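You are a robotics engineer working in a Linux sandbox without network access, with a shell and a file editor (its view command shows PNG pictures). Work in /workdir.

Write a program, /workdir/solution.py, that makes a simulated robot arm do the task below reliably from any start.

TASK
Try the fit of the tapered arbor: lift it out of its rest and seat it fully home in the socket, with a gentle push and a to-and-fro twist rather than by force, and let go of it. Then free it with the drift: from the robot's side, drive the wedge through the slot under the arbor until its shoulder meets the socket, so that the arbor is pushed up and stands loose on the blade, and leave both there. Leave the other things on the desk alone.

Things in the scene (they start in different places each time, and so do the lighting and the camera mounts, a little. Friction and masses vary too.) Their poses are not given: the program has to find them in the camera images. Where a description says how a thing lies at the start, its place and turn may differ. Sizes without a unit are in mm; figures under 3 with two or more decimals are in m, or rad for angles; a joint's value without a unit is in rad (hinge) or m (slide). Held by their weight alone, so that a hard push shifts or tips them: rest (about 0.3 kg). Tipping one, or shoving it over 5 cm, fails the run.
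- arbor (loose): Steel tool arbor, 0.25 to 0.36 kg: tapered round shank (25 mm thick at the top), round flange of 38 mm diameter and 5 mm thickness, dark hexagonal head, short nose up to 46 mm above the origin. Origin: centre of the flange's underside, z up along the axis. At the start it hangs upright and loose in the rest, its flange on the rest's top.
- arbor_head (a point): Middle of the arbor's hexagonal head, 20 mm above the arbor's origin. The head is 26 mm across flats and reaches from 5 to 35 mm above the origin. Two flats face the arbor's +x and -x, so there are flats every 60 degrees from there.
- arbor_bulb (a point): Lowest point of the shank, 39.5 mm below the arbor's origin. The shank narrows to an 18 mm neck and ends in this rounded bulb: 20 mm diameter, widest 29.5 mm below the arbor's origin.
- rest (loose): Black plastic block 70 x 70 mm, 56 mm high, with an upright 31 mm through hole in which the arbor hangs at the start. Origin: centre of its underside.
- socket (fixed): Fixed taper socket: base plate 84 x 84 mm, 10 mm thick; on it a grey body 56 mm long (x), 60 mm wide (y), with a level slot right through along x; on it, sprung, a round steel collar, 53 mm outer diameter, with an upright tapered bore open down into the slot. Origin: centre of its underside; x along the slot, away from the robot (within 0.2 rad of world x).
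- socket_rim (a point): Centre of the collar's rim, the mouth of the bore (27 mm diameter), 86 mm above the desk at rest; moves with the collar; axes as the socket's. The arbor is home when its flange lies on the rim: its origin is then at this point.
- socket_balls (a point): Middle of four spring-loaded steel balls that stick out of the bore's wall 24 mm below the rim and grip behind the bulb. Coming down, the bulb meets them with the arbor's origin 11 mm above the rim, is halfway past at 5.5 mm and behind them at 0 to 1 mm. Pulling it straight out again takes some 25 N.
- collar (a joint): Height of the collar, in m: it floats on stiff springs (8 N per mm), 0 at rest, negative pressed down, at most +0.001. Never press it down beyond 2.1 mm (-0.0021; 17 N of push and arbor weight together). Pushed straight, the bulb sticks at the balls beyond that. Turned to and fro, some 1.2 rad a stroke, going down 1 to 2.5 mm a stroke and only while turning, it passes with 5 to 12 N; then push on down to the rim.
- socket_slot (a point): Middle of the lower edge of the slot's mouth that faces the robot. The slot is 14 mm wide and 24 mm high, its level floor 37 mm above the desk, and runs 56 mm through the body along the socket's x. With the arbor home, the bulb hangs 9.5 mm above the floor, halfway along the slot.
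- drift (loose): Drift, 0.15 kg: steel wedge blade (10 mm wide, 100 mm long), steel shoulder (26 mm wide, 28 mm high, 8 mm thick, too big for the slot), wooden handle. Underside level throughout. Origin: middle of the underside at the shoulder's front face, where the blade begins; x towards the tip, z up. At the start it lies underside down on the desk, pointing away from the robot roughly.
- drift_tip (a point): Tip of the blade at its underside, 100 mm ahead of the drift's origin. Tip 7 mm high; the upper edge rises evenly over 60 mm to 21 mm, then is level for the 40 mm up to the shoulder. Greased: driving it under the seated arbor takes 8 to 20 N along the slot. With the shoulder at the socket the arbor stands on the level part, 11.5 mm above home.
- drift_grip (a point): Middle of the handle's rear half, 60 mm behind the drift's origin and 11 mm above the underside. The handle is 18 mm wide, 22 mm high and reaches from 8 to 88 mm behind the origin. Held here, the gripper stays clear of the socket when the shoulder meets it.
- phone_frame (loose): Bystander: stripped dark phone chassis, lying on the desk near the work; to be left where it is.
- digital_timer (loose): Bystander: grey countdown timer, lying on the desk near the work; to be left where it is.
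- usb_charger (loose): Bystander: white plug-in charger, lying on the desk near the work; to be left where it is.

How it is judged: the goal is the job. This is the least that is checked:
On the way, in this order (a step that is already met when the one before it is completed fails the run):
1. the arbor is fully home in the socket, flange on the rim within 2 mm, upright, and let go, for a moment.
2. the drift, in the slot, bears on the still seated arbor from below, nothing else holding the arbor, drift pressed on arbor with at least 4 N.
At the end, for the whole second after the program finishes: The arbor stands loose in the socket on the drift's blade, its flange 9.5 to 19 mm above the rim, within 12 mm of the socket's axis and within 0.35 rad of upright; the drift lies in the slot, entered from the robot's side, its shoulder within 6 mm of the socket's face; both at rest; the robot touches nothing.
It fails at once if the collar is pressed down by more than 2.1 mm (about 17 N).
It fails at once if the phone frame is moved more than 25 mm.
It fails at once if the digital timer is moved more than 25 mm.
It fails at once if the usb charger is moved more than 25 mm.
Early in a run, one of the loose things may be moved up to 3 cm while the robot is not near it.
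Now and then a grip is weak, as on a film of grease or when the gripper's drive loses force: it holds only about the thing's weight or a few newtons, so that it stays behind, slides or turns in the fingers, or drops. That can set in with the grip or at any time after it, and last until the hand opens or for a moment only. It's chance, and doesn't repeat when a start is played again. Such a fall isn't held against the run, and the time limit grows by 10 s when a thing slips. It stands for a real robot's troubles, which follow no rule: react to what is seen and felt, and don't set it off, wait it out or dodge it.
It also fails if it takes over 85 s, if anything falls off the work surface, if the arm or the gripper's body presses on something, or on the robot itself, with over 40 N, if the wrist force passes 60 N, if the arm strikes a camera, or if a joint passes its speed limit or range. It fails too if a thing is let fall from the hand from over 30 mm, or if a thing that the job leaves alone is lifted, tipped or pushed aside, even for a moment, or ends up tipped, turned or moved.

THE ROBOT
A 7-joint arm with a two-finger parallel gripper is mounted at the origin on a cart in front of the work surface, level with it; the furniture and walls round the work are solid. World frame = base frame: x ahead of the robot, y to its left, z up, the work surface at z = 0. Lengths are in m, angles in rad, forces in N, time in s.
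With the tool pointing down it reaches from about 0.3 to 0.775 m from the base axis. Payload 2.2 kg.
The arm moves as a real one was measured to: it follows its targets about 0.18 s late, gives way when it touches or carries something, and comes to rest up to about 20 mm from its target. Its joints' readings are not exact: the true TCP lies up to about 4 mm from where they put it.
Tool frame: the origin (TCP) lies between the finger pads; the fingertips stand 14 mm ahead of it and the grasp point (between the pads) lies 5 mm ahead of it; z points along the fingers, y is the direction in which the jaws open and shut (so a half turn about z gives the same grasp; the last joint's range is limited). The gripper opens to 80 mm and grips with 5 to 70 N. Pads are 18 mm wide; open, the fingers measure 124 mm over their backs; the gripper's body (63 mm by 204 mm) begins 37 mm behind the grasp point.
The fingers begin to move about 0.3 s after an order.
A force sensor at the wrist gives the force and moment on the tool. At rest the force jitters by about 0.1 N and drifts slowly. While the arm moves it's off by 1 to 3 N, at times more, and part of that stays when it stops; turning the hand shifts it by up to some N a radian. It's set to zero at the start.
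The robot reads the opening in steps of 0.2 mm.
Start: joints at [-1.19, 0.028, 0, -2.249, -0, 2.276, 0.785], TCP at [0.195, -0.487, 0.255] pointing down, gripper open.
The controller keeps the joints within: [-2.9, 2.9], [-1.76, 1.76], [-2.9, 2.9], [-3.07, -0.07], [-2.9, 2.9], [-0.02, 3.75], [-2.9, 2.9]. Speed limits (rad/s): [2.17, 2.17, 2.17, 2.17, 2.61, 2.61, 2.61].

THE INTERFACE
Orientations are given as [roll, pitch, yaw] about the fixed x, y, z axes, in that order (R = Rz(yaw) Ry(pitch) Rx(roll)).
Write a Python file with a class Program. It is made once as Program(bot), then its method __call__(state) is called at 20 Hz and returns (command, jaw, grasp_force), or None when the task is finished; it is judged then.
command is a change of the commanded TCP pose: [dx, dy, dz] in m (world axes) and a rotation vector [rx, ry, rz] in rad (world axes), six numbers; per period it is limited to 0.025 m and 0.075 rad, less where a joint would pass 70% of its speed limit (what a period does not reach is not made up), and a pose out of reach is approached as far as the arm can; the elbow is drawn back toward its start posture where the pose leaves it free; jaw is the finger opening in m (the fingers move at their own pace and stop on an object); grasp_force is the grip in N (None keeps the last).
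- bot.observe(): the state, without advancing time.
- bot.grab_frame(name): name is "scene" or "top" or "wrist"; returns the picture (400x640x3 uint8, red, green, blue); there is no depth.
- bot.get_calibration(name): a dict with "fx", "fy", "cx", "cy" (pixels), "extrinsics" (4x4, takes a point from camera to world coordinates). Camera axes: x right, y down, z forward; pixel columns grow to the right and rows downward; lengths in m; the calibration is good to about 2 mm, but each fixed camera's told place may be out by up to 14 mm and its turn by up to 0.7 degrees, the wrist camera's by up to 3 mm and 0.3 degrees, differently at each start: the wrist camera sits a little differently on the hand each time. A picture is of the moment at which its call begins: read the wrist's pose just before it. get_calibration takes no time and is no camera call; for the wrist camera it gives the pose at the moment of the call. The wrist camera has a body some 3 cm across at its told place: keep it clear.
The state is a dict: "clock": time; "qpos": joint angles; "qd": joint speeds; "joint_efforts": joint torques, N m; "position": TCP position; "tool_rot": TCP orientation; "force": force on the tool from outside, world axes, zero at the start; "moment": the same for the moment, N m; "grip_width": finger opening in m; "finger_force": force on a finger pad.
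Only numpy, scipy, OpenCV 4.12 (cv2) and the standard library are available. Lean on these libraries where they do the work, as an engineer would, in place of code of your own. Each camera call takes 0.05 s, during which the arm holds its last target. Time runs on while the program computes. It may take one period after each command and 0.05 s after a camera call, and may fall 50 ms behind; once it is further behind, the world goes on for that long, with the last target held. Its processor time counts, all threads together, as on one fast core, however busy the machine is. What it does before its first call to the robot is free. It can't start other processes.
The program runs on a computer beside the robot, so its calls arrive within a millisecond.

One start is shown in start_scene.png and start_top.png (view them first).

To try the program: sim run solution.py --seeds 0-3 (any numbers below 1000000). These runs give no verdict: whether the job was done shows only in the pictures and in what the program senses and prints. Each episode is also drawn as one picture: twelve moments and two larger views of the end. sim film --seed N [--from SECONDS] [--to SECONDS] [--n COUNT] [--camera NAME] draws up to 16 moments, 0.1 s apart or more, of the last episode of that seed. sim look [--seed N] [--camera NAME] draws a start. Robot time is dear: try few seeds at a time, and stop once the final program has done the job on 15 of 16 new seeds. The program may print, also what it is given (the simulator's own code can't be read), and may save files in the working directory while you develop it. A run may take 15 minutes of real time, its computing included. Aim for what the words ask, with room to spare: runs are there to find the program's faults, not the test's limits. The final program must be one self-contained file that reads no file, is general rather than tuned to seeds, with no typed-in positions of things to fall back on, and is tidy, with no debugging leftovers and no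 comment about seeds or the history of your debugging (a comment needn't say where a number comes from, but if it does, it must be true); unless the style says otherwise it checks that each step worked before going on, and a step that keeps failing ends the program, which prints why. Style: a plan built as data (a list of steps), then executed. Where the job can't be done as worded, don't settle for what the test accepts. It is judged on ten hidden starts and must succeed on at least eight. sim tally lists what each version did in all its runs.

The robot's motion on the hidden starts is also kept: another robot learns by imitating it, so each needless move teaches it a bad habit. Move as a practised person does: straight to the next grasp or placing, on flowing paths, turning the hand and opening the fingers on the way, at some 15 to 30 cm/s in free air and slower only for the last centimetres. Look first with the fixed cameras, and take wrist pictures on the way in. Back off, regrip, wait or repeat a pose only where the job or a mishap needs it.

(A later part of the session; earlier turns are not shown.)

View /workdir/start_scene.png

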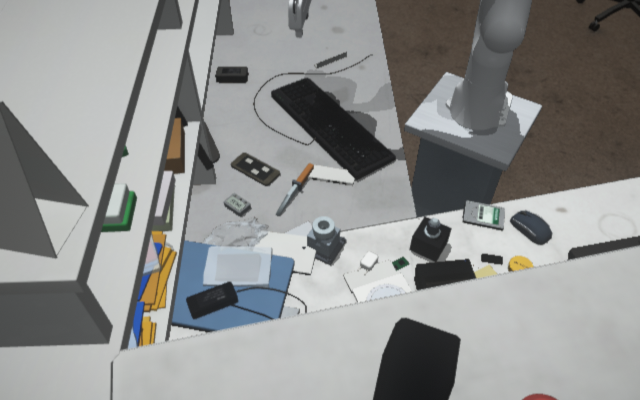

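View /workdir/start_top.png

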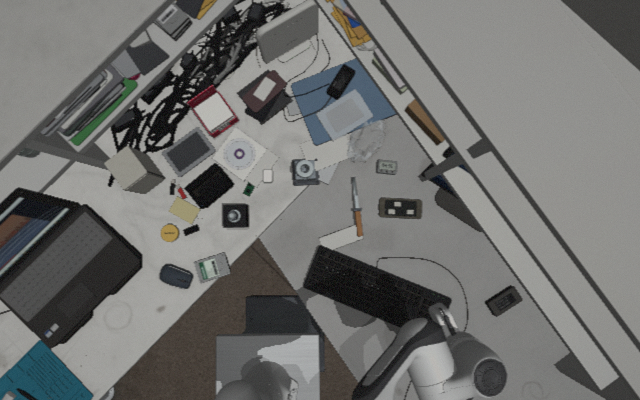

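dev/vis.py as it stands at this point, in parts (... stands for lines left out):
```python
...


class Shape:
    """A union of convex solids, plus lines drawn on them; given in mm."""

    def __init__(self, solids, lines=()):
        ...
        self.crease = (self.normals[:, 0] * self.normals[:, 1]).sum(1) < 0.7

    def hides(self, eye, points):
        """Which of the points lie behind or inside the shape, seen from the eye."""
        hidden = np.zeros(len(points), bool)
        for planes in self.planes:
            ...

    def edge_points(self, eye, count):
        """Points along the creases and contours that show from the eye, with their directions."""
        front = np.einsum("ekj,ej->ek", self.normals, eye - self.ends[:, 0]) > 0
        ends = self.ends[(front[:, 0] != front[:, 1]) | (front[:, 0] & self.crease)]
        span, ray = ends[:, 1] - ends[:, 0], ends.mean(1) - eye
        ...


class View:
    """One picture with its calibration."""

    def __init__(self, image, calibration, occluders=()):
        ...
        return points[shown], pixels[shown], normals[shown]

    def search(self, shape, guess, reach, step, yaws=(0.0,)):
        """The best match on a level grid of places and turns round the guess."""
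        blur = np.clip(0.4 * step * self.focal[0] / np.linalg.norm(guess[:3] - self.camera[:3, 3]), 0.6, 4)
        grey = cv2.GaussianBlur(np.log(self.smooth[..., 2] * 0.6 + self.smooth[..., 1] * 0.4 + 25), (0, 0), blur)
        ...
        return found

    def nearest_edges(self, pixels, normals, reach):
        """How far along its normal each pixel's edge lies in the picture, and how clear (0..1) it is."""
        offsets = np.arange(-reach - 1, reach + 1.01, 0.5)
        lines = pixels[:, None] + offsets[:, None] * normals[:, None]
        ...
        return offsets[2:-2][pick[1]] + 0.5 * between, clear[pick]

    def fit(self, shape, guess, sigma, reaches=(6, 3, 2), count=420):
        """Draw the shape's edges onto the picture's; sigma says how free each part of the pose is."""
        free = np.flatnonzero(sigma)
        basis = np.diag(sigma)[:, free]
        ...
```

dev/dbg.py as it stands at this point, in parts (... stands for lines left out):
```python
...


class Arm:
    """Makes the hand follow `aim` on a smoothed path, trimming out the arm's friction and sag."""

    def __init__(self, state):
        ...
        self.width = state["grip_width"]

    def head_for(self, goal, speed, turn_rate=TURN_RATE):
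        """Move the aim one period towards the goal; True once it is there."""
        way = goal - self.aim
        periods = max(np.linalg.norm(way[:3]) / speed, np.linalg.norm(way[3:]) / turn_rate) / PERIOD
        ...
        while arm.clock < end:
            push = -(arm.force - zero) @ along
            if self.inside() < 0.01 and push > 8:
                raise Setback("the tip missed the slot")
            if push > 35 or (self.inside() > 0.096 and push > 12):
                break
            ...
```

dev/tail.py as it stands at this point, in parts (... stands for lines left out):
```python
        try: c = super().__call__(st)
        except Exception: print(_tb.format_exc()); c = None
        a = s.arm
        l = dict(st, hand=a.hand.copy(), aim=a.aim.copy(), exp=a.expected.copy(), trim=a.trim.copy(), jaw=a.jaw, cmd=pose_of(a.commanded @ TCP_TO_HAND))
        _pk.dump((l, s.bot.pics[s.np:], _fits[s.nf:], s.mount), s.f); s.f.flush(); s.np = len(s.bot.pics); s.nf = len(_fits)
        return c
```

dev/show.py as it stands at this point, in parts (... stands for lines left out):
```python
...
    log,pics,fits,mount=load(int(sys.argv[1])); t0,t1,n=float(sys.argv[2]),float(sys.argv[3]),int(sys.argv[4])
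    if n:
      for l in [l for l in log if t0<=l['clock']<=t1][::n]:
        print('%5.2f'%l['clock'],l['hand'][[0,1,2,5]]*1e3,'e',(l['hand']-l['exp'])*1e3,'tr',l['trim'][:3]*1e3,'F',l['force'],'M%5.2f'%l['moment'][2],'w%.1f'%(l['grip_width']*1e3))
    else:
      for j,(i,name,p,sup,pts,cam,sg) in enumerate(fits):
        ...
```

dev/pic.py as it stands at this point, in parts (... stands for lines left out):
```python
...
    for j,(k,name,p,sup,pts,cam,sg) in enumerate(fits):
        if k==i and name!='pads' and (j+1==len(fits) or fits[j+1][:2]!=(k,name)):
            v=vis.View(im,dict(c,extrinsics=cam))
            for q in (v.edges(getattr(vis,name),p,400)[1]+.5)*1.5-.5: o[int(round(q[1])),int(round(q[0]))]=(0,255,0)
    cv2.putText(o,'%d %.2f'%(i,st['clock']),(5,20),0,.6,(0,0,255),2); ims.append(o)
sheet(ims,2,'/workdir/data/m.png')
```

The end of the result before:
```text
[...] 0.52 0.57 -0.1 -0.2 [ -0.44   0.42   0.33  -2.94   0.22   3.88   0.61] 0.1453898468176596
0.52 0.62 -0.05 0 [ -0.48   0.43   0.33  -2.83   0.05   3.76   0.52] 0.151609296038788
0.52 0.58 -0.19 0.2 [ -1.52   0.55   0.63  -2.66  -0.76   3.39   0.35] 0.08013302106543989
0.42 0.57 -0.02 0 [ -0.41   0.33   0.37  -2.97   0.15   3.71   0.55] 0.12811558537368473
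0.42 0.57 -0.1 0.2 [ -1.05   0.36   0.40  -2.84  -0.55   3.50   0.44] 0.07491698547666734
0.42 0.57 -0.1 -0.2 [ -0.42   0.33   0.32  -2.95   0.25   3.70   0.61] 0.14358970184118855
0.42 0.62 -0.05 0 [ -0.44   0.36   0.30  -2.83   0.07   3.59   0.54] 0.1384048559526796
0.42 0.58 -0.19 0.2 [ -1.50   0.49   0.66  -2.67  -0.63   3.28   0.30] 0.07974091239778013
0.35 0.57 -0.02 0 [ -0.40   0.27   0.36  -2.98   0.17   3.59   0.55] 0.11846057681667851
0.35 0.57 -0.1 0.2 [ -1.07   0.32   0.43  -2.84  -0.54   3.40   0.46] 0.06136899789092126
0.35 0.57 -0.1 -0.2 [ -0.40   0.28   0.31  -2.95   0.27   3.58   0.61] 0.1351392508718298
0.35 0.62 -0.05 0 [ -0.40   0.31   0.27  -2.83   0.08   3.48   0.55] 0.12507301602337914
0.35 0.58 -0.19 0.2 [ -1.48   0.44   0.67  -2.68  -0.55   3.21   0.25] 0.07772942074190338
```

```bash
cd /workdir; cat > dev/t5.py <<'E'
import sys; sys.path.insert(0,'dev')
from show import *; from vis import *
np.set_printoptions(formatter={'float':lambda x:'%6.2f'%x})
log,pics,fits,m=load(-1)
last={i:(p,cam) for i,n,p,s,pt,cam,sg in fits if n=='ARBOR'}
vs={i:View(pics[i][3],dict(pics[i][2],extrinsics=last[i][1])) for i in (4,6,7,8,9,12,14,18,23)}
def arb(R=18.9,a=11,b=7,top=46,h=HEX_CORNER): return Shape([turned((R,0),(R,5)),turned((h,5),(h,35),sides=6),turned((a,35),(b,top))])
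for k,vals in dict(R=[18.5,18.7,18.9,19.1],a=[10,10.5,11,11.5,12],b=[5,6,6.5,7,7.5,8],h=[14.8,15,15.2]).items():
  for x in vals:
    F=[v.fit(arb(**{k:x}),last[i][0],pose(.003,.003,.003,.03,.03,.03),(4,2,2)) for i,v in vs.items()]
    print(k,x,'%.3f'%np.mean([f.support for f in F]),np.array([f.pose[4]*1e3 for f in F]))
E
python3 dev/t5.py
```

```text
R 18.5 0.481 [ -2.40  -2.88  -9.94 -10.32  -8.61 -28.15 -26.78 -28.73 -30.87]
R 18.7 0.498 [ -4.45  -4.98 -10.62 -11.43  -9.12 -28.16 -27.32 -28.17 -28.94]
R 18.9 0.485 [ -2.61  -5.20  -9.33  -8.99  -7.77 -26.37 -27.03 -25.86 -26.15]
R 19.1 0.455 [ -2.44  -3.64  -7.94  -3.27  -7.82 -27.53 -26.59 -26.98 -26.37]
a 10 0.525 [ -3.26  -0.53   1.87   0.54   0.32  -1.77  -2.26  -3.27  -3.35]
a 10.5 0.539 [ -3.33  -5.35  -9.28  -9.07  -7.63 -10.04  -9.67 -10.55 -12.46]
a 11 0.485 [ -2.61  -5.20  -9.33  -8.99  -7.77 -26.37 -27.03 -25.86 -26.15]
a 11.5 0.477 [ -2.65  -4.45  -3.47  -4.36  -5.07 -43.54 -42.78 -43.05 -43.63]
a 12 0.475 [ -1.08  -4.32  -1.49  -4.67  -3.62 -16.63  -7.59  -8.56  -9.16]
b 5 0.475 [ -3.22  -5.39 -27.13 -24.59  -7.44 -27.13 -27.49 -25.85 -26.54]
b 6 0.502 [ -4.88  -7.47 -11.58  -8.67  -8.33 -26.88 -26.45 -25.86 -27.39]
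b 6.5 0.491 [ -5.41  -6.79 -10.58 -10.32 -24.47 -28.31 -28.01 -27.69 -28.91]
b 7 0.485 [ -2.61  -5.20  -9.33  -8.99  -7.77 -26.37 -27.03 -25.86 -26.15]
b 7.5 0.480 [ -3.23  -5.35 -12.59  -8.22  -8.18 -26.39 -26.42 -25.61 -26.50]
b 8 0.478 [ -3.90  -4.67 -11.71  -9.28  -6.70 -26.10 -25.91 -25.52 -26.56]
h 14.8 0.449 [ -0.48  -0.32  -0.99 -19.92 -19.63 -29.27 -28.10 -28.68 -27.95]
h 15 0.481 [ -2.37  -5.05  -9.18  -7.40  -7.63 -26.48 -27.25 -26.75 -26.62]
h 15.2 0.503 [ -5.98  -9.38 -16.26 -17.64 -17.07 -27.05 -27.51 -27.06 -29.10]
```

```bash
cd /workdir; cat > solution.py <<'E'
"""Seat a tapered arbor in its socket with a twisting push, then free it with the drift.

The top camera finds the things roughly. On the way in, the wrist camera fits edge models of them,
and of whatever the hand holds. The job itself is the list PLAN at the end of the file.
"""
import copy
import itertools
from collections import Counter, deque
from dataclasses import dataclass
from typing import Callable

import cv2
import numpy as np
from scipy.spatial import ConvexHull
from scipy.spatial.transform import Rotation

cv2.setNumThreads(1)
MM = 1e-3

# ---------------------------------------------------------------- geometry
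# A pose is [x, y, z, roll, pitch, yaw]. The hand's frame has its origin at the grasp point,
# z up the fingers and x towards the wrist camera.


def pose(x=0.0, y=0.0, z=0.0, roll=0.0, pitch=0.0, yaw=0.0):
    return np.array([x, y, z, roll, pitch, yaw], float)


def matrix(p):
    m = np.eye(4)
    m[:3, :3] = Rotation.from_euler("xyz", p[3:]).as_matrix()
    m[:3, 3] = p[:3]
    return m


def pose_of(m):
    return np.r_[m[:3, 3], Rotation.from_matrix(m[:3, :3]).as_euler("xyz")]


def compose(a, b):
    return pose_of(matrix(a) @ matrix(b))


def inverse(p):
    return pose_of(np.linalg.inv(matrix(p)))


def level(p):
    return p * (1, 1, 1, 0, 0, 1)


def transform(m, points):
    return points @ m[:3, :3].T + m[:3, 3]


def wrap(angle, period):
    return (angle + period / 2) % period - period / 2


def apart(a, b):
    """Level distance between two poses."""
    return np.linalg.norm(a[:2] - b[:2])


def box(xs, ys, zs, rounding=0.0):
    """Points whose hull is a box, with rounded edges if asked."""
    corners = np.array(list(itertools.product(xs, ys, zs)), float)
    if not rounding:
        return corners
    arc = np.linspace(0, np.pi / 2, 4)
    octant = np.array([(np.cos(a) * np.cos(b), np.sin(a) * np.cos(b), np.sin(b)) for a in arc for b in arc])
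    outward = np.sign(corners - corners.mean(0))
    return (corners[:, None] + rounding * outward[:, None] * (octant - 1)).reshape(-1, 3)


def ring(radius, z, sides=24):
    a = np.linspace(0, 2 * np.pi, sides + 1)
    return np.c_[radius * np.cos(a), radius * np.sin(a), np.full(sides + 1, z)]


def turned(*profile, sides=24):
    """Points whose hull is a solid of revolution with the given (radius, z) profile."""
    return np.vstack([ring(radius, z, sides) for radius, z in profile])


class Shape:
    """A union of convex solids, plus lines drawn on them; given in mm."""

    def __init__(self, solids, lines=()):
        self.planes, ends, normals = [], [], []
        for points in solids:
            hull = ConvexHull(points * MM)
            self.planes.append(np.unique(hull.equations.round(6), axis=0))
            for face, (corners, neighbours) in enumerate(zip(hull.simplices, hull.neighbors)):
                for k, other in enumerate(neighbours):
                    pair = hull.equations[[face, other], :3]
                    if other > face and pair[0] @ pair[1] < 0.9999:
                        ends.append(hull.points[np.delete(corners, k)])
                        normals.append(pair)
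        for line in lines:
            for edge in zip(line[:-1], line[1:]):
                ends.append(np.array(edge) * MM)
                normals.append([(0, 0, 1), (0, 0, -1)])
        self.ends, self.normals = np.array(ends), np.array(normals)
        self.crease = (self.normals[:, 0] * self.normals[:, 1]).sum(1) < 0.7

    def hides(self, eye, points):
        """Which of the points lie behind or inside the shape, seen from the eye."""
        hidden = np.zeros(len(points), bool)
        for planes in self.planes:
            outside = planes[:, :3] @ eye + planes[:, 3] + 0.25 * MM
            rate = (points - eye) @ planes[:, :3].T
            cross = -outside / np.where(rate == 0, 1e-12, rate)
            enter = np.where(rate < 0, cross, 0).max(1)
            leave = np.where(rate >= 0, cross, 1).min(1)
            hidden |= enter < np.minimum(leave, 1)
        return hidden

    def edge_points(self, eye, count):
        """Points along the creases and contours that face the eye, with their directions."""
        front = np.einsum("ekj,ej->ek", self.normals, eye - self.ends[:, 0]) > 0
        ends = self.ends[(front[:, 0] != front[:, 1]) | (front[:, 0] & self.crease)]
        span, ray = ends[:, 1] - ends[:, 0], ends.mean(1) - eye
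        length = np.linalg.norm(np.cross(span, ray), axis=1) / (ray * ray).sum(1) + 1e-9
        total = np.cumsum(length)
        at = (np.arange(count) + 0.5) / count * total[-1]
        edge = np.searchsorted(total, at)
        points = ends[edge, 1] - span[edge] * ((total[edge] - at) / length[edge])[:, None]
        return points, span[edge] / np.linalg.norm(span[edge], axis=1, keepdims=True)


REST_TOP, RIM, BALLS_MET, SHANK = 56 * MM, 86 * MM, 11 * MM, 39.5 * MM
SLOT_FLOOR, SLOT_MOUTH, BLADE = 37 * MM, -28 * MM, 100 * MM
HEAD_WIDTH, HANDLE_WIDTH = 26 * MM, 18 * MM
SCREWS = [(x, y, 0) for x in (-35, 35) for y in (-35, 35)]

REST = Shape([box((-35, 35), (-35, 35), (0, 56)), turned((19, 56), (19, 61))])
# The arbor is modelled with two flats facing +y and -y, as the jaws do.
ARBOR = Shape([turned((18.8, 0), (18.8, 5)), turned((15.05, 5), (15.05, 35), sides=6), turned((10.1, 35), (6, 46))])
SOCKET = Shape([box((-42, 42), (-42, 42), (0, 10), 3.5), box((-28, 28), (-30, 30), (10, 37)),
                box((-28, 28), (7, 30), (37, 57.3)), box((-28, 28), (-30, -7), (37, 57.3)),
                turned((26.1, 59), (26.1, 86))],
               [ring(13.85, 86)] + [ring(radius, 14, 12) + at for at in SCREWS for radius in (2.5, 4.7)])
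DRIFT = Shape([box((-8, 0), (-13, 13), (0, 28)), box((-88, -8), (-9, 9), (0, 22), 3),
               np.vstack([box((0, 40), (-5, 5), (0, 21)), box((100,), (-5, 5), (0, 7))])])
FINGER = Shape([np.vstack([box((-9, 9), (0, 12), (-5, 12)), box((-11, 11), (8, 28), (22, 45))])])


def pad_borders(width):
    """The borders of the dark finger pads that the wrist camera sees, in the hand's frame."""
    borders = [[(8.5, 1.5, -3.6), (8.5, 8.2, -3.6), (8.5, 8.3, 10.9)],
               [(8.5, 7, 10.9), (-8.5, 7, 10.9), (-8.5, 1.5, 10.9)]]
    return Shape([], [(np.array(line) + (0, width / MM / 2, 0)) * (1, side, 1)
                      for line in borders for side in (-1, 1)])


# ---------------------------------------------------------------- vision

CELL = 3 * MM
REACH = (0.3, 0.775)
ON_DESK = pose(0.01, 0.01, yaw=0.1)
STANDING = pose(0.01, 0.01, 0.004, 0.006, 0.006, 0.1)


@dataclass
class Fit:
    pose: np.ndarray
    support: float  # share of the shape's visible edges that the picture confirms
    points: int


def best(fits):
    return max(fits, key=lambda fit: fit.support, default=Fit(pose(), 0.0, 0))


class View:
    """One picture with its calibration."""

    def __init__(self, image, calibration):
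        self.image = cv2.GaussianBlur(image.astype(np.float32), (0, 0), 0.6)
        self.focal = np.array([calibration["fx"], calibration["fy"]])
        self.centre = np.array([calibration["cx"], calibration["cy"]])
        self.camera = np.array(calibration["extrinsics"], float)
        self.occluders = []  # (shape, 4x4 placing) pairs
        self.hand = None  # for a wrist picture, the hand's pose when it was taken
        self.slopes = {}

    def from_hand(self):
        """The same picture, with poses given in the hand's frame."""
        other, back = copy.copy(self), np.linalg.inv(matrix(self.hand))
        other.camera = back @ self.camera
        other.occluders = [(shape, back @ placing) for shape, placing in self.occluders]
        return other

    def project(self, points):
        local = (points - self.camera[:3, 3]) @ self.camera[:3, :3]
        return local[..., :2] / np.maximum(local[..., 2:], 1e-3) * self.focal + self.centre

    def plan_view(self, z):
        """The space before the robot as seen straight from above at height z, and the place of each cell."""
        axes = np.arange(0.2, 0.88, CELL), np.arange(-0.6, 0.6, CELL), [z]
        grid = np.stack(np.meshgrid(*axes, indexing="ij"), -1)[:, :, 0]
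        return cv2.remap(self.image, self.project(grid).astype(np.float32), None, cv2.INTER_LINEAR), grid

    def edges(self, shape, at, count):
        """The shape's visible edge points (own frame) and their normals in the picture."""
        placing, eye = matrix(at), self.camera[:3, 3]
        points, along = shape.edge_points(transform(np.linalg.inv(placing), eye), count)
        world = transform(placing, points)
        pixels = self.project(world)
        tangent = self.project(transform(placing, points + along * MM)) - pixels
        normals = tangent[:, ::-1] * (1, -1) / (np.linalg.norm(tangent, axis=1, keepdims=True) + 1e-9)
        shown = np.all((pixels > 6) & (pixels < np.array(self.image.shape[1::-1]) - 10), axis=1)
        for other, where in [(shape, placing)] + self.occluders:
            back = np.linalg.inv(where)
            shown[shown] = ~other.hides(transform(back, eye), transform(back, world[shown]))
        return points[shown], normals[shown]

    def slope(self, blur):
        """The blurred picture's gradient, evened out so that faint edges count as well."""
        if blur not in self.slopes:
            grey = cv2.GaussianBlur(cv2.log(self.image[..., 1] / 2 + self.image[..., 2] / 2 + 25), (0, 0), blur)
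            dx, dy = cv2.Sobel(grey, cv2.CV_32F, 1, 0), cv2.Sobel(grey, cv2.CV_32F, 0, 1)
            size = cv2.magnitude(dx, dy) + 0.4 / blur
            self.slopes[blur] = cv2.merge([dx / size, dy / size])
        return self.slopes[blur]

    def search(self, shape, guess, reach, step, yaws=(0.0,), count=160):
        """The best match on a level grid of places and turns round the guess."""
        blur = 0.4 * step * self.focal[0] / np.linalg.norm(guess[:3] - self.camera[:3, 3])
        slope = self.slope(round(float(np.clip(blur, 0.6, 4)), 1))
        line = np.arange(-reach, reach + step / 2, step)
        shifts = np.array(list(itertools.product(line, line, [0.0])))
        highest, found = -np.inf, guess
        for yaw in yaws:
            at = guess + pose(yaw=yaw)
            points, normals = self.edges(shape, at, count)
            if len(points) < 12:
                continue
            pixels = self.project(transform(matrix(at), points) + shifts[:, None]).astype(np.float32)
            seen = cv2.remap(slope, pixels, None, cv2.INTER_LINEAR)
            across = np.abs(seen[..., 0] * normals[:, 0] + seen[..., 1] * normals[:, 1])
            lengthwise = np.abs(seen[..., 0] * normals[:, 1] - seen[..., 1] * normals[:, 0])
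            score = (across - 0.6 * lengthwise).mean(1)
            if score.max() > highest:
                highest, found = score.max(), at + pose(*shifts[score.argmax()])
        return found

    def nearest_edges(self, pixels, normals, reach):
        """How far along its normal each pixel's edge lies in the picture, and how clear (0..1) it is."""
        offsets = np.arange(-reach - 1, reach + 1.01, 0.5)
        lines = pixels[:, None] + offsets[:, None] * normals[:, None]
        sideways = normals[:, None, ::-1] * (1.2, -1.2)
        profile = sum(cv2.remap(self.image, (lines + k * sideways).astype(np.float32), None, cv2.INTER_LINEAR)
                      for k in (-1, 0, 1)) / 3
        slope = np.linalg.norm(profile[:, 2:] - profile[:, :-2], axis=2) / np.sqrt(3)
        before, mid, after, offsets = slope[:, :-2], slope[:, 1:-1], slope[:, 2:], offsets[2:-2]
        clear = np.where((mid >= before) & (mid > after), mid ** 2 / (mid ** 2 + 16), 0)
        pick = np.arange(len(pixels)), (clear * mid ** 0.3 / (1 + (offsets / reach) ** 2)).argmax(1)
        curve = np.minimum(before[pick] - 2 * mid[pick] + after[pick], -1e-6)
        between = np.clip(0.5 * (before[pick] - after[pick]) / curve, -0.5, 0.5)
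        return offsets[pick[1]] + 0.5 * between, clear[pick]

    def fit(self, shape, guess, sigma, reaches=(5, 3, 2, 2), count=500):
        """Draw the shape's edges onto the picture's; sigma says how free each part of the pose is."""
        points, normals = self.edges(shape, guess, count)
        if len(points) < 20:
            return Fit(guess, 0.0, len(points))
        basis = np.diag(sigma)[:, np.flatnonzero(sigma)]
        unit, change = np.eye(basis.shape[1]), np.zeros(basis.shape[1])

        def pixels_at(c):
            return self.project(transform(matrix(guess + basis @ c), points))

        for reach in reaches:
            pixels = pixels_at(change)
            shift, clear = self.nearest_edges(pixels, normals, reach)
            rates = np.array([((pixels_at(change + 0.01 * e) - pixels) * normals).sum(1) / 0.01 for e in unit]).T
            goal, scale = shift + rates @ change, reach / 4
            for _ in range(8):
                weighted = rates.T * clear / (scale ** 2 + (goal - rates @ change) ** 2) / 9
                change = np.linalg.solve(weighted @ rates + unit, weighted @ goal)
        on_edge = np.abs(goal - rates @ change) < 0.8
        return Fit(guess + basis @ change, float((clear * on_edge).mean()), len(points))

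    def locate(self, shape, guess, reach, step, yaws=(0.0,), sigma=STANDING, count=500):
        """Search round the guess, then fit."""
        guess = self.search(shape, guess, reach, step, yaws, count // 3)
        guess = self.fit(shape, guess, level(sigma), (5, 3), count).pose
        return self.fit(shape, guess, sigma, (3, 2, 2), count)


def in_reach(points):
    distance = np.linalg.norm(points[..., :2], axis=-1)
    return (distance > REACH[0]) & (distance < REACH[1])


def find_bullseye(view, shape, z, bands, yaws):
    """Find a shape that shows concentric (inner mm, outer mm, +1 light or -1 dark) bands at height z."""
    picture, grid = view.plan_view(z)
    grey = np.log(picture.mean(2) + 25)
    radius = np.hypot(*np.mgrid[-22:23, -22:23]) * CELL / MM
    masks = [((radius >= inner) & (radius <= outer)).astype(np.float32) for inner, outer, _ in bands]
    means = [cv2.filter2D(grey, -1, mask / mask.sum()) for mask in masks]
    score = np.min([bands[k][2] * (means[k] - means[k + 1]) for k in range(len(bands) - 1)], axis=0)
    peaks = (score == cv2.dilate(score, np.ones((11, 11), np.uint8))) & in_reach(grid)
    guesses = [view.search(shape, pose(x, y), 6 * MM, CELL, yaws)
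               for x, y, _ in grid[peaks][np.argsort(-score[peaks])[:5]]]
    return best(view.fit(shape, guess, ON_DESK, (2, 1.5), 240) for guess in guesses)


def find_socket(view):
    return find_bullseye(view, SOCKET, RIM, [(0, 11, -1), (16, 24, 1), (30, 38, -1)], (-0.15, 0, 0.15))


def find_rest(view):
    return find_bullseye(view, REST, REST_TOP, [(0, 17, 1), (24, 33, -1), (54, 62, 1)], np.arange(-3, 3) * np.pi / 12)


def find_drift(view):
    """Find the drift from the handle-sized patches of wood colour."""
    picture, grid = view.plan_view(0.018)
    red, green, blue = cv2.split(picture)
    wood = (red > 1.22 * green + 4) & (green > 1.08 * blue) & (red > 1.5 * blue + 4) & in_reach(grid)
    _, labels, stats, _ = cv2.connectedComponentsWithStats(wood.astype(np.uint8))
    fits = []
    for label in np.flatnonzero(stats[1:, cv2.CC_STAT_AREA] > 60) + 1:
        cells = grid[labels == label][:, :2]
        spread, axes = np.linalg.eigh(np.cov(cells.T))
        width, length = np.sqrt(12 * np.abs(spread))
        if 0.055 < length < 0.11 and width < 0.035:
            for ahead in (axes[:, 1], -axes[:, 1]):
                guess = pose(*(cells.mean(0) + 0.048 * ahead), yaw=np.arctan2(ahead[1], ahead[0]))
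                guess = view.search(DRIFT, guess, 8 * MM, 2 * MM, (-0.04, 0, 0.04))
                fits.append(view.fit(DRIFT, guess, ON_DESK, (3, 2), 300))
    return best(fits)


# ---------------------------------------------------------------- motion

PERIOD = 0.05
FAST, BRISK, EASY, SLOW = 0.27, 0.2, 0.12, 0.06
TCP_TO_HAND = matrix(pose(z=0.005, roll=np.pi))
SMOOTHING = np.convolve(np.ones(6), np.ones(4)) / 24
ARM_LAG = np.array([0, 0, 0, 0.25, 0.75])
GAIN = np.array([0.25, 0.25, 0.25, 0.25, 0.25, 0.1])
TRIM_RATE = 2.5
TRIM_LIMIT = np.array([0.07, 0.05, 0.04, 0.3, 0.3, 0.3])


def hand_of(state):
    return pose_of(matrix(np.r_[state["position"], state["tool_rot"]]) @ TCP_TO_HAND)


class Arm:
    """Makes the hand follow `aim` on a smoothed path, trimming out the arm's friction and sag."""

    def __init__(self, state):
        self.sense(state)
        self.aim = self.hand.copy()
        self.aims = deque([self.hand] * len(SMOOTHING), len(SMOOTHING))
        self.path = deque([self.hand] * len(ARM_LAG), len(ARM_LAG))
        self.commanded = matrix(self.hand) @ np.linalg.inv(TCP_TO_HAND)
        self.trim = np.zeros(6)
        self.focus = np.zeros(3)  # the point in the hand's frame whose place matters
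        self.give = np.zeros(3)  # how far off the path the focus may be, in answer to contact
        self.pressing = False  # if set, the height is left to press()
        self.jaw, self.grip = 0.08, 70.0

    def sense(self, state):
        self.clock = state["clock"]
        self.hand = hand_of(state)
        self.force = np.array(state["force"])
        self.width = state["grip_width"]

    def head_for(self, goal, speed, turn_rate=0.9):
        """Move the aim one period towards the goal; True once it is there."""
        way = goal - self.aim
        periods = max(np.linalg.norm(way[:3]) / speed, np.linalg.norm(way[3:]) / turn_rate) / PERIOD
        self.aim = self.aim + way / max(periods, 1)
        return periods <= 1

    def miss(self, goal):
        """The change of pose from the hand to the goal, its shift taken at the focus."""
        return np.r_[transform(matrix(goal), self.focus) - transform(matrix(self.hand), self.focus),
                     goal[3:] - self.hand[3:]]

    def press(self, more):
        """Work towards pressing down by so many newtons more."""
        self.pressing = True
        self.aim[2] = self.hand[2]
        self.trim[2] -= 2.2 * MM * PERIOD * more

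    def command(self, periods):
        """The next command, so many periods after the last one."""
        self.path.extendleft([self.path[0]] * (periods - 1))
        self.aims.appendleft(self.aim.copy())
        self.path.appendleft(SMOOTHING @ np.array(self.aims))
        error = self.miss(ARM_LAG @ np.array(self.path))
        error[:3] += self.give
        error[2] *= not self.pressing
        self.give, self.pressing = np.zeros(3), False
        pace = (self.path[2] - self.path[4]) / (2 * PERIOD)
        calm = 1 / (1 + np.r_[[pace[:3] @ pace[:3] / 0.15 ** 2] * 3, (pace[3:] / 0.3) ** 2])
        self.trim = np.clip(self.trim + calm * TRIM_RATE * PERIOD * min(periods, 2) * error, -TRIM_LIMIT, TRIM_LIMIT)
        target = matrix(self.path[0] + GAIN * error + self.trim) @ np.linalg.inv(TCP_TO_HAND)
        shift = target[:3, 3] - self.commanded[:3, 3]
        turn = Rotation.from_matrix(target[:3, :3] @ self.commanded[:3, :3].T).as_rotvec()
        shift *= 0.017 / max(np.linalg.norm(shift), 0.017)
        turn *= 0.074 / max(np.linalg.norm(turn), 0.074)
        self.commanded[:3, 3] += shift
        self.commanded[:3, :3] = Rotation.from_rotvec(turn).as_matrix() @ self.commanded[:3, :3]
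        return np.r_[shift, turn], self.jaw, self.grip


# ---------------------------------------------------------------- the job

ARBOR_GRASP = pose(z=0.020)
# Leaning back keeps the wrist camera clear of the arbor when the drift is driven home.
DRIFT_GRASP = pose(x=-0.050, z=0.016, pitch=-0.40)
ARBOR_IN_HAND = pose(0.003, 0.0005, 0.003, 0.002, 0.004, 0.03)
DRIFT_IN_HAND = pose(0.004, 0.001, 0.002, 0.003, 0.04, 0.01)
ARM_STIFFNESS = 650.0
TWIST, TWIST_RATE, DESCENT_PER_STROKE = 0.68, 1.35, 2.3 * MM


class Setback(Exception):
    """A step's check failed."""


@dataclass(frozen=True)
class Step:
    name: str
    act: Callable  # a generator that yields once per period and raises Setback if its check fails
    recover: Callable = None  # what to do after a setback
    resume: str = None  # the step to go on from after that; by default the same one
    tries: int = 3


class Program:
    def __init__(self, bot):
        self.bot = bot
        self.arm = Arm(bot.observe())
        self.mount = np.eye(4)  # correction to the wrist camera's told pose
        self.socket = self.rest = self.arbor = self.drift = None  # poses as last seen
        self.socket_from_top = None
        self.held = None  # pose in the hand of what it holds
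        self.unloaded = np.zeros(3)  # the wrist force before contact
        self.seen = False  # whether the wrist camera has found what it now watches for
        self.watcher = None
        self.last_picture = -np.inf
        self.steps = self.execute(PLAN)

    def __call__(self, state):
        periods = max(round((state["clock"] - self.arm.clock) / PERIOD), 1)
        self.arm.sense(state)
        if next(self.steps, "finished") == "finished":
            return None
        return self.arm.command(periods)

    def execute(self, plan):
        names, setbacks, at = [step.name for step in plan], Counter(), 0
        while at < len(plan):
            step = plan[at]
            try:
                yield from self.perform(step.act)
                print(f"{self.arm.clock:5.1f} s  done: {step.name}")
                at += 1
            except Setback as why:
                setbacks[step.name] += 1
                print(f"{self.arm.clock:5.1f} s  setback in '{step.name}': {why}")
                if setbacks[step.name] >= step.tries:
                    print(f"Giving up: '{step.name}' failed {step.tries} times.")
                    return
                try:
                    if step.recover:
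                        yield from self.perform(step.recover)
                except Setback as why:
                    print(f"Giving up: no way to recover, as {why}.")
                    return
                at = names.index(step.resume or step.name)

    def perform(self, act):
        """Run an action, and with it the camera watcher that it may start."""
        self.watcher = None
        for _ in act(self):
            if self.watcher:
                next(self.watcher, None)
            yield

    # ---- seeing

    def top_view(self):
        return View(self.bot.grab_frame("top"), self.bot.get_calibration("top"))

    def wrist_view(self):
        state, calibration = self.bot.observe(), self.bot.get_calibration("wrist")
        view = View(self.bot.grab_frame("wrist"), calibration)
        view.hand = hand_of(state)
        view.camera = view.camera @ self.mount
        for side, yaw in ((1, 0), (-1, np.pi)):
            finger = pose(y=side * state["grip_width"] / 2, yaw=yaw)
            view.occluders.append((FINGER, matrix(view.hand) @ matrix(finger)))
        self.last_picture = state["clock"]
        return view

    def in_sight(self, point, margin):
        c = self.bot.get_calibration("wrist")
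        x, y, z = transform(np.linalg.inv(c["extrinsics"]), point[:3])
        return z > 0 and abs(x) * c["fx"] / z < c["cx"] - margin and abs(y) * c["fy"] / z < c["cy"] - margin

    def next_view(self, wanted, every=0.3):
        """Wait until a wrist picture is due and wanted, then take it."""
        yield
        while self.arm.clock < self.last_picture + every - PERIOD / 2 or not wanted():
            yield
        return self.wrist_view()

    def watch(self, watcher):
        self.watcher, self.seen = watcher, False

    def calibrate_mount(self):
        """Find how the wrist camera really sits on the hand, from where the finger pads appear."""
        view = self.wrist_view().from_hand()
        view.occluders = []
        pads, sigma = pad_borders(self.arm.width), pose(0.003, 0.003, 0.003, yaw=0.003)
        fit = best(view.fit(pads, view.search(pads, pose(z=z), 5 * MM, MM), sigma, count=160)
                   for z in (-2 * MM, 0, 2 * MM))
        if fit.support > 0.6:
            self.mount = self.mount @ np.linalg.inv(matrix(fit.pose) @ view.camera) @ view.camera

    def see_held(self, view, shape, sigma):
        """Update the held thing's pose in the hand, and hide what it covers from later fits."""
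        fit = view.from_hand().fit(shape, self.held, sigma, (10, 5, 3, 2, 2))
        if fit.support > 0.3:
            self.held = fit.pose
        view.occluders.append((shape, matrix(view.hand) @ matrix(self.held)))
        return fit.support > 0.3

    def see_arbor(self, view, guess, reach):
        """Look for the arbor standing near the guess; its yaw is that of the flats nearest the guess's."""
        fit = view.locate(ARBOR, guess, reach, 1.5 * MM, np.arange(-4, 4) * np.pi / 24)
        fit.pose = level(fit.pose)
        fit.pose[5] = guess[5] + wrap(fit.pose[5] - guess[5], np.pi / 3)
        return fit

    def see_drift_from_top(self):
        fit = find_drift(self.top_view())
        if fit.support > 0.55:
            self.drift = fit.pose + pose(*(self.socket - self.socket_from_top)[:2])
        return fit.support > 0.55

    def watch_arbor(self):
        while True:
            view = yield from self.next_view(
                lambda: apart(self.arm.hand, self.arbor) < 0.26 and self.in_sight(self.arbor, 50))
            if not self.seen and not self.arbor_in_socket():
                fit = view.locate(REST, self.rest, 0.06, 4 * MM, (-0.3, 0, 0.3), count=360)
                if fit.support < 0.45:
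                    continue
                self.rest = level(fit.pose)
                self.arbor[:3] = self.rest[:3] + (0, 0, REST_TOP)
                yield
            fit = self.see_arbor(view, self.arbor, 4.5 * MM)
            if fit.support > 0.36:
                self.arbor, self.seen = fit.pose, True

    def watch_rim(self):
        while True:
            view = yield from self.next_view(lambda: self.in_sight(self.socket + pose(z=0.06), 60))
            self.see_held(view, ARBOR, ARBOR_IN_HAND)
            if self.seen:
                fit = view.locate(SOCKET, self.socket, 4 * MM, 2 * MM)
            else:
                yield
                fit = view.locate(SOCKET, self.socket, 0.042, 3 * MM, (-0.05, 0.05))
            if fit.support > 0.36:
                self.socket, self.seen = level(fit.pose), True

    def watch_drift(self):
        while True:
            view = yield from self.next_view(
                lambda: apart(self.arm.hand, self.drift) < 0.16 and self.in_sight(self.drift, 70))
            if self.seen:
                fit = view.locate(DRIFT, self.drift, 6 * MM, 1.5 * MM)
            else:
                fit = view.locate(DRIFT, self.drift, 0.02, 2 * MM, (-0.04, 0, 0.04))
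                if fit.support < 0.5:
                    yield
                    fit = best([fit, view.fit(DRIFT, find_drift(view).pose, STANDING)])
            if fit.support > 0.45:
                self.drift, self.seen = level(fit.pose), True

    def watch_slot(self, grasped):
        while True:
            view = yield from self.next_view(lambda: True)
            self.check_drift_grip(view, grasped)
            if self.in_sight(compose(self.socket, pose(x=-0.035, z=0.014)), 14):
                sigma = pose(0.002, 0.002, 0.001, yaw=0.004) if self.seen else pose(0.005, 0.005, 0.003, yaw=0.01)
                fit = view.locate(SOCKET, self.socket, (3 if self.seen else 9) * MM, 1.5 * MM, sigma=sigma, count=900)
                if fit.support > 0.3 and fit.points > 80:
                    self.socket, self.seen = level(fit.pose), True

    def check_drift_grip(self, view, grasped):
        if not self.see_held(view, DRIFT, DRIFT_IN_HAND):
            raise Setback("the drift is not where the fingers took it")
        self.arm.focus = transform(matrix(self.held), np.array([BLADE, 0, 0]))
        moved = compose(inverse(grasped), self.held)
        if abs(moved[0]) > 5 * MM or abs(moved[4]) > 0.08:
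            raise Setback(f"the drift slid {moved[0] / MM:.0f} mm and turned {moved[4]:.2f} rad in the fingers")

    # ---- where things are

    def arbor_in_socket(self):
        return apart(self.arbor, self.socket) < 0.012

    def gap(self):
        """Height of the held arbor's flange above the rim."""
        return compose(self.arm.hand, self.held)[2] - self.socket[2] - RIM

    def hand_for_arbor(self, gap, yaw):
        """The hand's pose that puts the held arbor on the socket's axis."""
        hand = pose(*self.socket[:2], self.socket[2] + RIM + gap, yaw=yaw)
        return compose(hand, pose(*-self.held[:3]))

    def entered(self, drift):
        """How far the tip of a drift at this pose is past the slot's mouth."""
        return compose(inverse(self.socket), compose(drift, pose(x=BLADE)))[0] - SLOT_MOUTH

    def hand_for_drift(self, entered, aside=0.0, above=0.0):
        """The hand's pose that puts the held drift in line with the slot."""
        drift = compose(self.socket, pose(SLOT_MOUTH + entered - BLADE, aside, SLOT_FLOOR + above))
        return compose(drift, inverse(self.held))

    # ---- moving

    def travel(self, *legs, holding=None):
        """Pass through (goal, speed) legs without stopping; goals are functions, as pictures refine them."""
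        for goal, speed in legs:
            there = False
            while not there:
                self.check_free(holding)
                there = self.arm.head_for(goal(), speed)
                yield

    def arrive(self, goal, within, holding=None):
        end = self.arm.clock + 1.5
        while self.arm.clock < end:
            miss = self.arm.miss(goal())
            if np.linalg.norm(miss[:3]) < within and np.linalg.norm(miss[3:]) < 0.04:
                return
            yield from self.travel((goal, SLOW), holding=holding)

    def check_free(self, holding):
        if holding and not -2 * MM < self.arm.width - holding < 2.5 * MM:
            raise Setback(f"the grip slipped: the fingers are {self.arm.width / MM:.1f} mm apart")
        if np.linalg.norm(self.arm.force) > 20:
            raise Setback("the hand bumped into something")

    def wait_to_see(self, thing):
        end = self.arm.clock + 2
        while not self.seen:
            if self.arm.clock > end:
                raise Setback(f"the wrist camera does not find the {thing}")
            yield

    def pause(self, seconds):
        end = self.arm.clock + seconds
        while self.arm.clock < end:
            yield

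    def close_on(self, thing, width):
        """Close the fingers on the thing at that pose, and note how it lies in the hand."""
        arm, widths = self.arm, deque([1.0] * 3, 3)
        arm.jaw, end = 0.0, arm.clock + 1.5
        while arm.clock < end and not (arm.width < width + 3 * MM and np.ptp(widths) < 0.5 * MM):
            widths.append(arm.width)
            yield
        if abs(arm.width - width) > 1.5 * MM:
            raise Setback(f"the fingers closed to {arm.width / MM:.1f} mm")
        self.held = compose(inverse(arm.hand), thing) * (1, 0, 1, 0, 1, 0)

    def let_go(self, width):
        """Stop where the hand is, take the load off it and open the fingers."""
        arm = self.arm
        arm.aim, arm.focus = arm.hand.copy(), np.zeros(3)
        clear, end = min(arm.width + 6 * MM, width - MM), arm.clock + 1.2
        arm.jaw = width
        while arm.clock < end and arm.width < clear:
            yield
        self.held = None

    def unload(self):
        arm = self.arm
        arm.aim = arm.hand.copy()
        arm.trim[:3] += (arm.force - self.unloaded) / ARM_STIFFNESS

    # ---- the steps

    def survey(self):
        top = self.top_view()
        self.calibrate_mount()
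        fits = {"socket": find_socket(top), "rest": find_rest(top), "drift": find_drift(top)}
        for name, fit in fits.items():
            if fit.support < 0.42:
                raise Setback(f"the top camera does not find the {name}")
        self.socket, self.rest, self.drift = (fit.pose for fit in fits.values())
        self.socket_from_top = self.socket.copy()
        self.arbor = pose(*self.rest[:2], REST_TOP)
        yield

    def grasp_arbor(self):
        arm = self.arm

        def grasp(above=0.0):
            return compose(self.arbor, ARBOR_GRASP) + pose(z=above)

        arm.jaw = 0.05
        self.watch(self.watch_arbor())
        if apart(arm.hand, self.arbor) > 0.012:
            yield from self.travel((lambda: grasp(0.065), FAST))
        yield from self.wait_to_see("arbor")
        if arm.aim[2] > grasp(0.015)[2]:
            yield from self.travel((lambda: grasp(0.015), 0.1))
        yield from self.travel((grasp, SLOW))
        yield from self.arrive(grasp, 4 * MM)
        self.watcher = None
        yield from self.close_on(self.arbor, HEAD_WIDTH)

    def carry_arbor(self):
        arm, start = self.arm, self.arm.aim.copy()
        if self.arbor_in_socket():
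            return
        yaw = TWIST if start[5] > 0 else -TWIST

        def over_socket(gap):
            return lambda: self.hand_for_arbor(gap, yaw)

        yield from self.travel((lambda: start + pose(z=0.015), EASY), (lambda: start + pose(z=0.072), BRISK),
                               holding=HEAD_WIDTH)
        self.watch(self.watch_rim())
        yield from self.travel((over_socket(SHANK + 0.028), BRISK), holding=HEAD_WIDTH)
        yield from self.wait_to_see("socket")
        yield from self.travel((over_socket(SHANK + 0.008), SLOW), holding=HEAD_WIDTH)
        yield from self.arrive(over_socket(SHANK + 0.008), 6 * MM, HEAD_WIDTH)
        self.unloaded = arm.force.copy()
        while self.gap() > BALLS_MET + 8 * MM:
            self.check_free(HEAD_WIDTH)
            if arm.force[2] - self.unloaded[2] > 6:
                raise Setback("the bulb landed on the rim")
            arm.head_for(self.hand_for_arbor(BALLS_MET + 2 * MM, yaw), 0.05)
            yield

    def twist_home(self):
        """Turn to and fro under a light push that follows a slow descent, then push on down to the rim."""
        arm, grasped = self.arm, self.held.copy()
        yaw = arm.aim[5]
        end_of_stroke = np.copysign(TWIST, -yaw)
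        due, most, stroke_gap, stalls = min(self.gap(), BALLS_MET), 10.5, np.inf, 0
        pushes = deque([0.0], 2)

        def hold(wanted, turning):
            load = arm.force - self.unloaded
            pushes.append(load[2])
            more = wanted - max(pushes)
            arm.aim = self.hand_for_arbor(self.gap(), yaw)
            arm.give = 0.2 * MM * load * (1, 1, 0)
            arm.press(3 * more if more < -1 else more if turning else min(more, 0))

        def watch_grip():
            while True:
                view = yield from self.next_view(lambda: abs(arm.hand[5]) > 0.5, 0.8)
                self.see_held(view, ARBOR, ARBOR_IN_HAND)
                if abs(self.held[2] - grasped[2]) > 3 * MM:
                    raise Setback("the arbor slid in the fingers")

        self.watch(watch_grip())
        while self.gap() > 0.8 * MM:
            self.check_free(HEAD_WIDTH)
            turning = abs(arm.hand[5]) < TWIST - 0.15 or self.gap() > BALLS_MET
            due = max(due - DESCENT_PER_STROKE * TWIST_RATE * PERIOD / (2 * TWIST), self.gap() - 3 * MM)
            yaw += np.clip(end_of_stroke - yaw, -TWIST_RATE * PERIOD, TWIST_RATE * PERIOD)
            hold(np.clip(6 + 1.5 * (self.gap() - due) / MM, 3, most), turning)
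            if abs(yaw - end_of_stroke) < 1e-6:
                end_of_stroke = -end_of_stroke
                if stroke_gap - self.gap() < 0.4 * MM:
                    if self.gap() < 3 * MM:
                        break
                    most, stalls = min(most + 1, 12.5), stalls + 1
                    if stalls > 4:
                        raise Setback(f"the arbor sticks {self.gap() / MM:.1f} mm above the rim")
                stroke_gap = self.gap()
            yield
        self.watcher, end = None, arm.clock + 2
        while min(pushes) < 6 and arm.clock < end:
            hold(9, True)
            yield

    def release_arbor(self):
        arm = self.arm
        self.arbor = level(compose(arm.hand, self.held))
        self.unload()
        arm.jaw = 0.044
        yield
        self.see_drift_from_top()
        yield from self.let_go(0.044)
        view = self.wrist_view()
        arbor = view.fit(ARBOR, self.arbor, pose(0.001, 0.001, 0.005, yaw=0.03), (8, 4, 2, 2))
        view.occluders.append((ARBOR, matrix(arbor.pose)))
        socket = view.fit(SOCKET, self.socket, pose(0.001, 0.001, 0.002, yaw=0.01))
        gap = arbor.pose[2] - socket.pose[2] - RIM
        if gap > 3 * MM:
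            raise Setback(f"the flange stands {gap / MM:.1f} mm above the rim")

    def grasp_drift(self):
        arm, start = self.arm, self.arm.aim.copy()

        def grasp(above=0.0):
            return compose(self.drift, DRIFT_GRASP) + pose(z=above)

        def past_arbor():
            between = start + 0.35 * (grasp() - start)
            return pose(*between[:2], self.arbor[2] + 0.08, *between[3:])

        arm.jaw = 0.04
        if apart(arm.hand, self.arbor) < 0.02:
            yield from self.travel((lambda: start + pose(z=0.055), BRISK), (past_arbor, BRISK))
        self.watch(self.watch_drift())
        if apart(arm.hand, grasp()) > 0.03 or abs(arm.hand[5] - grasp()[5]) > 0.15:
            yield from self.travel((lambda: grasp(0.06), BRISK))
        yield from self.wait_to_see("drift")
        if arm.aim[2] > grasp(0.02)[2]:
            yield from self.travel((lambda: grasp(0.02), 0.1))
        yield from self.travel((grasp, 0.045))
        yield from self.arrive(grasp, 4 * MM)
        self.watcher = None
        yield from self.close_on(self.drift, HANDLE_WIDTH)

    def carry_drift(self):
        arm, start = self.arm, self.arm.aim.copy()
        if self.entered(self.drift) > 0 and self.drift[2] > SLOT_FLOOR / 2:
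            return
        tip = compose(inverse(self.socket), compose(self.drift, pose(x=BLADE)))

        def mouth():
            return self.hand_for_drift(-0.008, above=0.004)

        yield from self.travel((lambda: start + pose(z=0.035), EASY), holding=HANDLE_WIDTH)
        self.watch(self.watch_slot(self.held.copy()))
        if tip[0] > SLOT_MOUTH - 0.02:
            aside = np.copysign(0.06, tip[1])
            yield from self.travel((lambda: self.hand_for_drift(-0.022, aside, 0.04), BRISK), holding=HANDLE_WIDTH)
        yield from self.travel((lambda: self.hand_for_drift(-0.016, 0, 0.042), 0.16), (mouth, 0.07),
                               holding=HANDLE_WIDTH)
        yield from self.arrive(mouth, 2 * MM, HANDLE_WIDTH)
        self.unloaded = arm.force.copy()

    def drive_drift(self):
        arm, grasped = self.arm, self.held.copy()
        along = matrix(self.socket)[:3, 0]
        due, end = self.entered(compose(arm.hand, self.held)), arm.clock + 10

        def watch_grip():
            while True:
                view = yield from self.next_view(lambda: True, 0.35)
                self.check_drift_grip(view, grasped)

        self.watch(watch_grip())
        while True:
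            load = arm.force - self.unloaded
            push, entered = -load @ along, self.entered(compose(arm.hand, self.held))
            if entered > BLADE - 5 * MM and push > 10:
                return
            if entered < 0.008 and push > 6:
                raise Setback("the tip missed the slot")
            if push > 38 or arm.clock > end:
                raise Setback(f"the drift sticks {entered / MM:.0f} mm into the slot")
            speed = np.interp(due, (0.008, 0.02, 0.085, BLADE), (0.03, 0.05, 0.05, 0.03))
            due = min(due + speed * PERIOD, entered + 0.025, BLADE + 8 * MM)
            arm.aim = self.hand_for_drift(due, above=np.interp(due, (0.008, 0.024), (0.004, 0)))
            arm.give = 0.4 * MM * (load + push * along) * (entered > 0.005)
            yield

    def release_drift(self):
        arm = self.arm
        self.drift = level(compose(arm.hand, self.held))
        self.unload()
        yield from self.let_go(0.04)
        away = compose(arm.aim, pose(z=0.06))
        yield from self.travel((lambda: away, BRISK))
        yield from self.arrive(lambda: away, 0.015)
        fit = self.wrist_view().locate(DRIFT, self.drift, 0.012, 1.5 * MM)
        if fit.support > 0.45 and self.entered(fit.pose) < BLADE - 6 * MM:
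            self.drift = level(fit.pose)
            raise Setback("the shoulder stands off the socket")


PLAN = [
    Step("look over the desk", Program.survey),
    Step("grasp the arbor", Program.grasp_arbor, tries=1),
    Step("carry the arbor into the bore", Program.carry_arbor, tries=1),
    Step("twist the arbor home", Program.twist_home, tries=1),
    Step("let go of the arbor", Program.release_arbor, tries=1),
    Step("grasp the drift", Program.grasp_drift, tries=1),
    Step("bring the drift's tip to the slot", Program.carry_drift, tries=1),
    Step("drive the drift through", Program.drive_drift, tries=1),
    Step("let go of the drift", Program.release_drift, tries=1),
]
E
cp dev/vis.py dev/vis_old.py; echo "import sys; sys.path.insert(0,'/workdir')
from solution import *" > dev/vis.py
sed -i 's/exp=a.expected.copy()/exp=ARM_LAG @ np.array(a.path), tipe=a.miss(ARM_LAG @ np.array(a.path))/' dev/tail.py
sed -i "s/(l\['hand'\]-l\['exp'\])\*1e3/-l['tipe']*1e3/; s/'w%.1f'%(l\['grip_width'\]\*1e3)/'w%.1f f%.0f'%(l['grip_width']*1e3,l['finger_force'])/" dev/show.py
sed -i "s/for q in (v.edges(getattr(vis,name),p,400)\[1\]+.5)/for q in (v.project(vis.transform(vis.matrix(p),v.edges(getattr(vis,name),p,600)[0]))+.5)/" dev/pic.py
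cat > dev/run.sh <<'E'
cd /workdir; cat solution.py dev/tail.py $2 > dev/dbg.py; sim run dev/dbg.py --seeds $1
E
sh dev/run.sh 1;  python3 dev/show.py -1 0 99 0;  python3 dev/show.py -1 0 99 4
```

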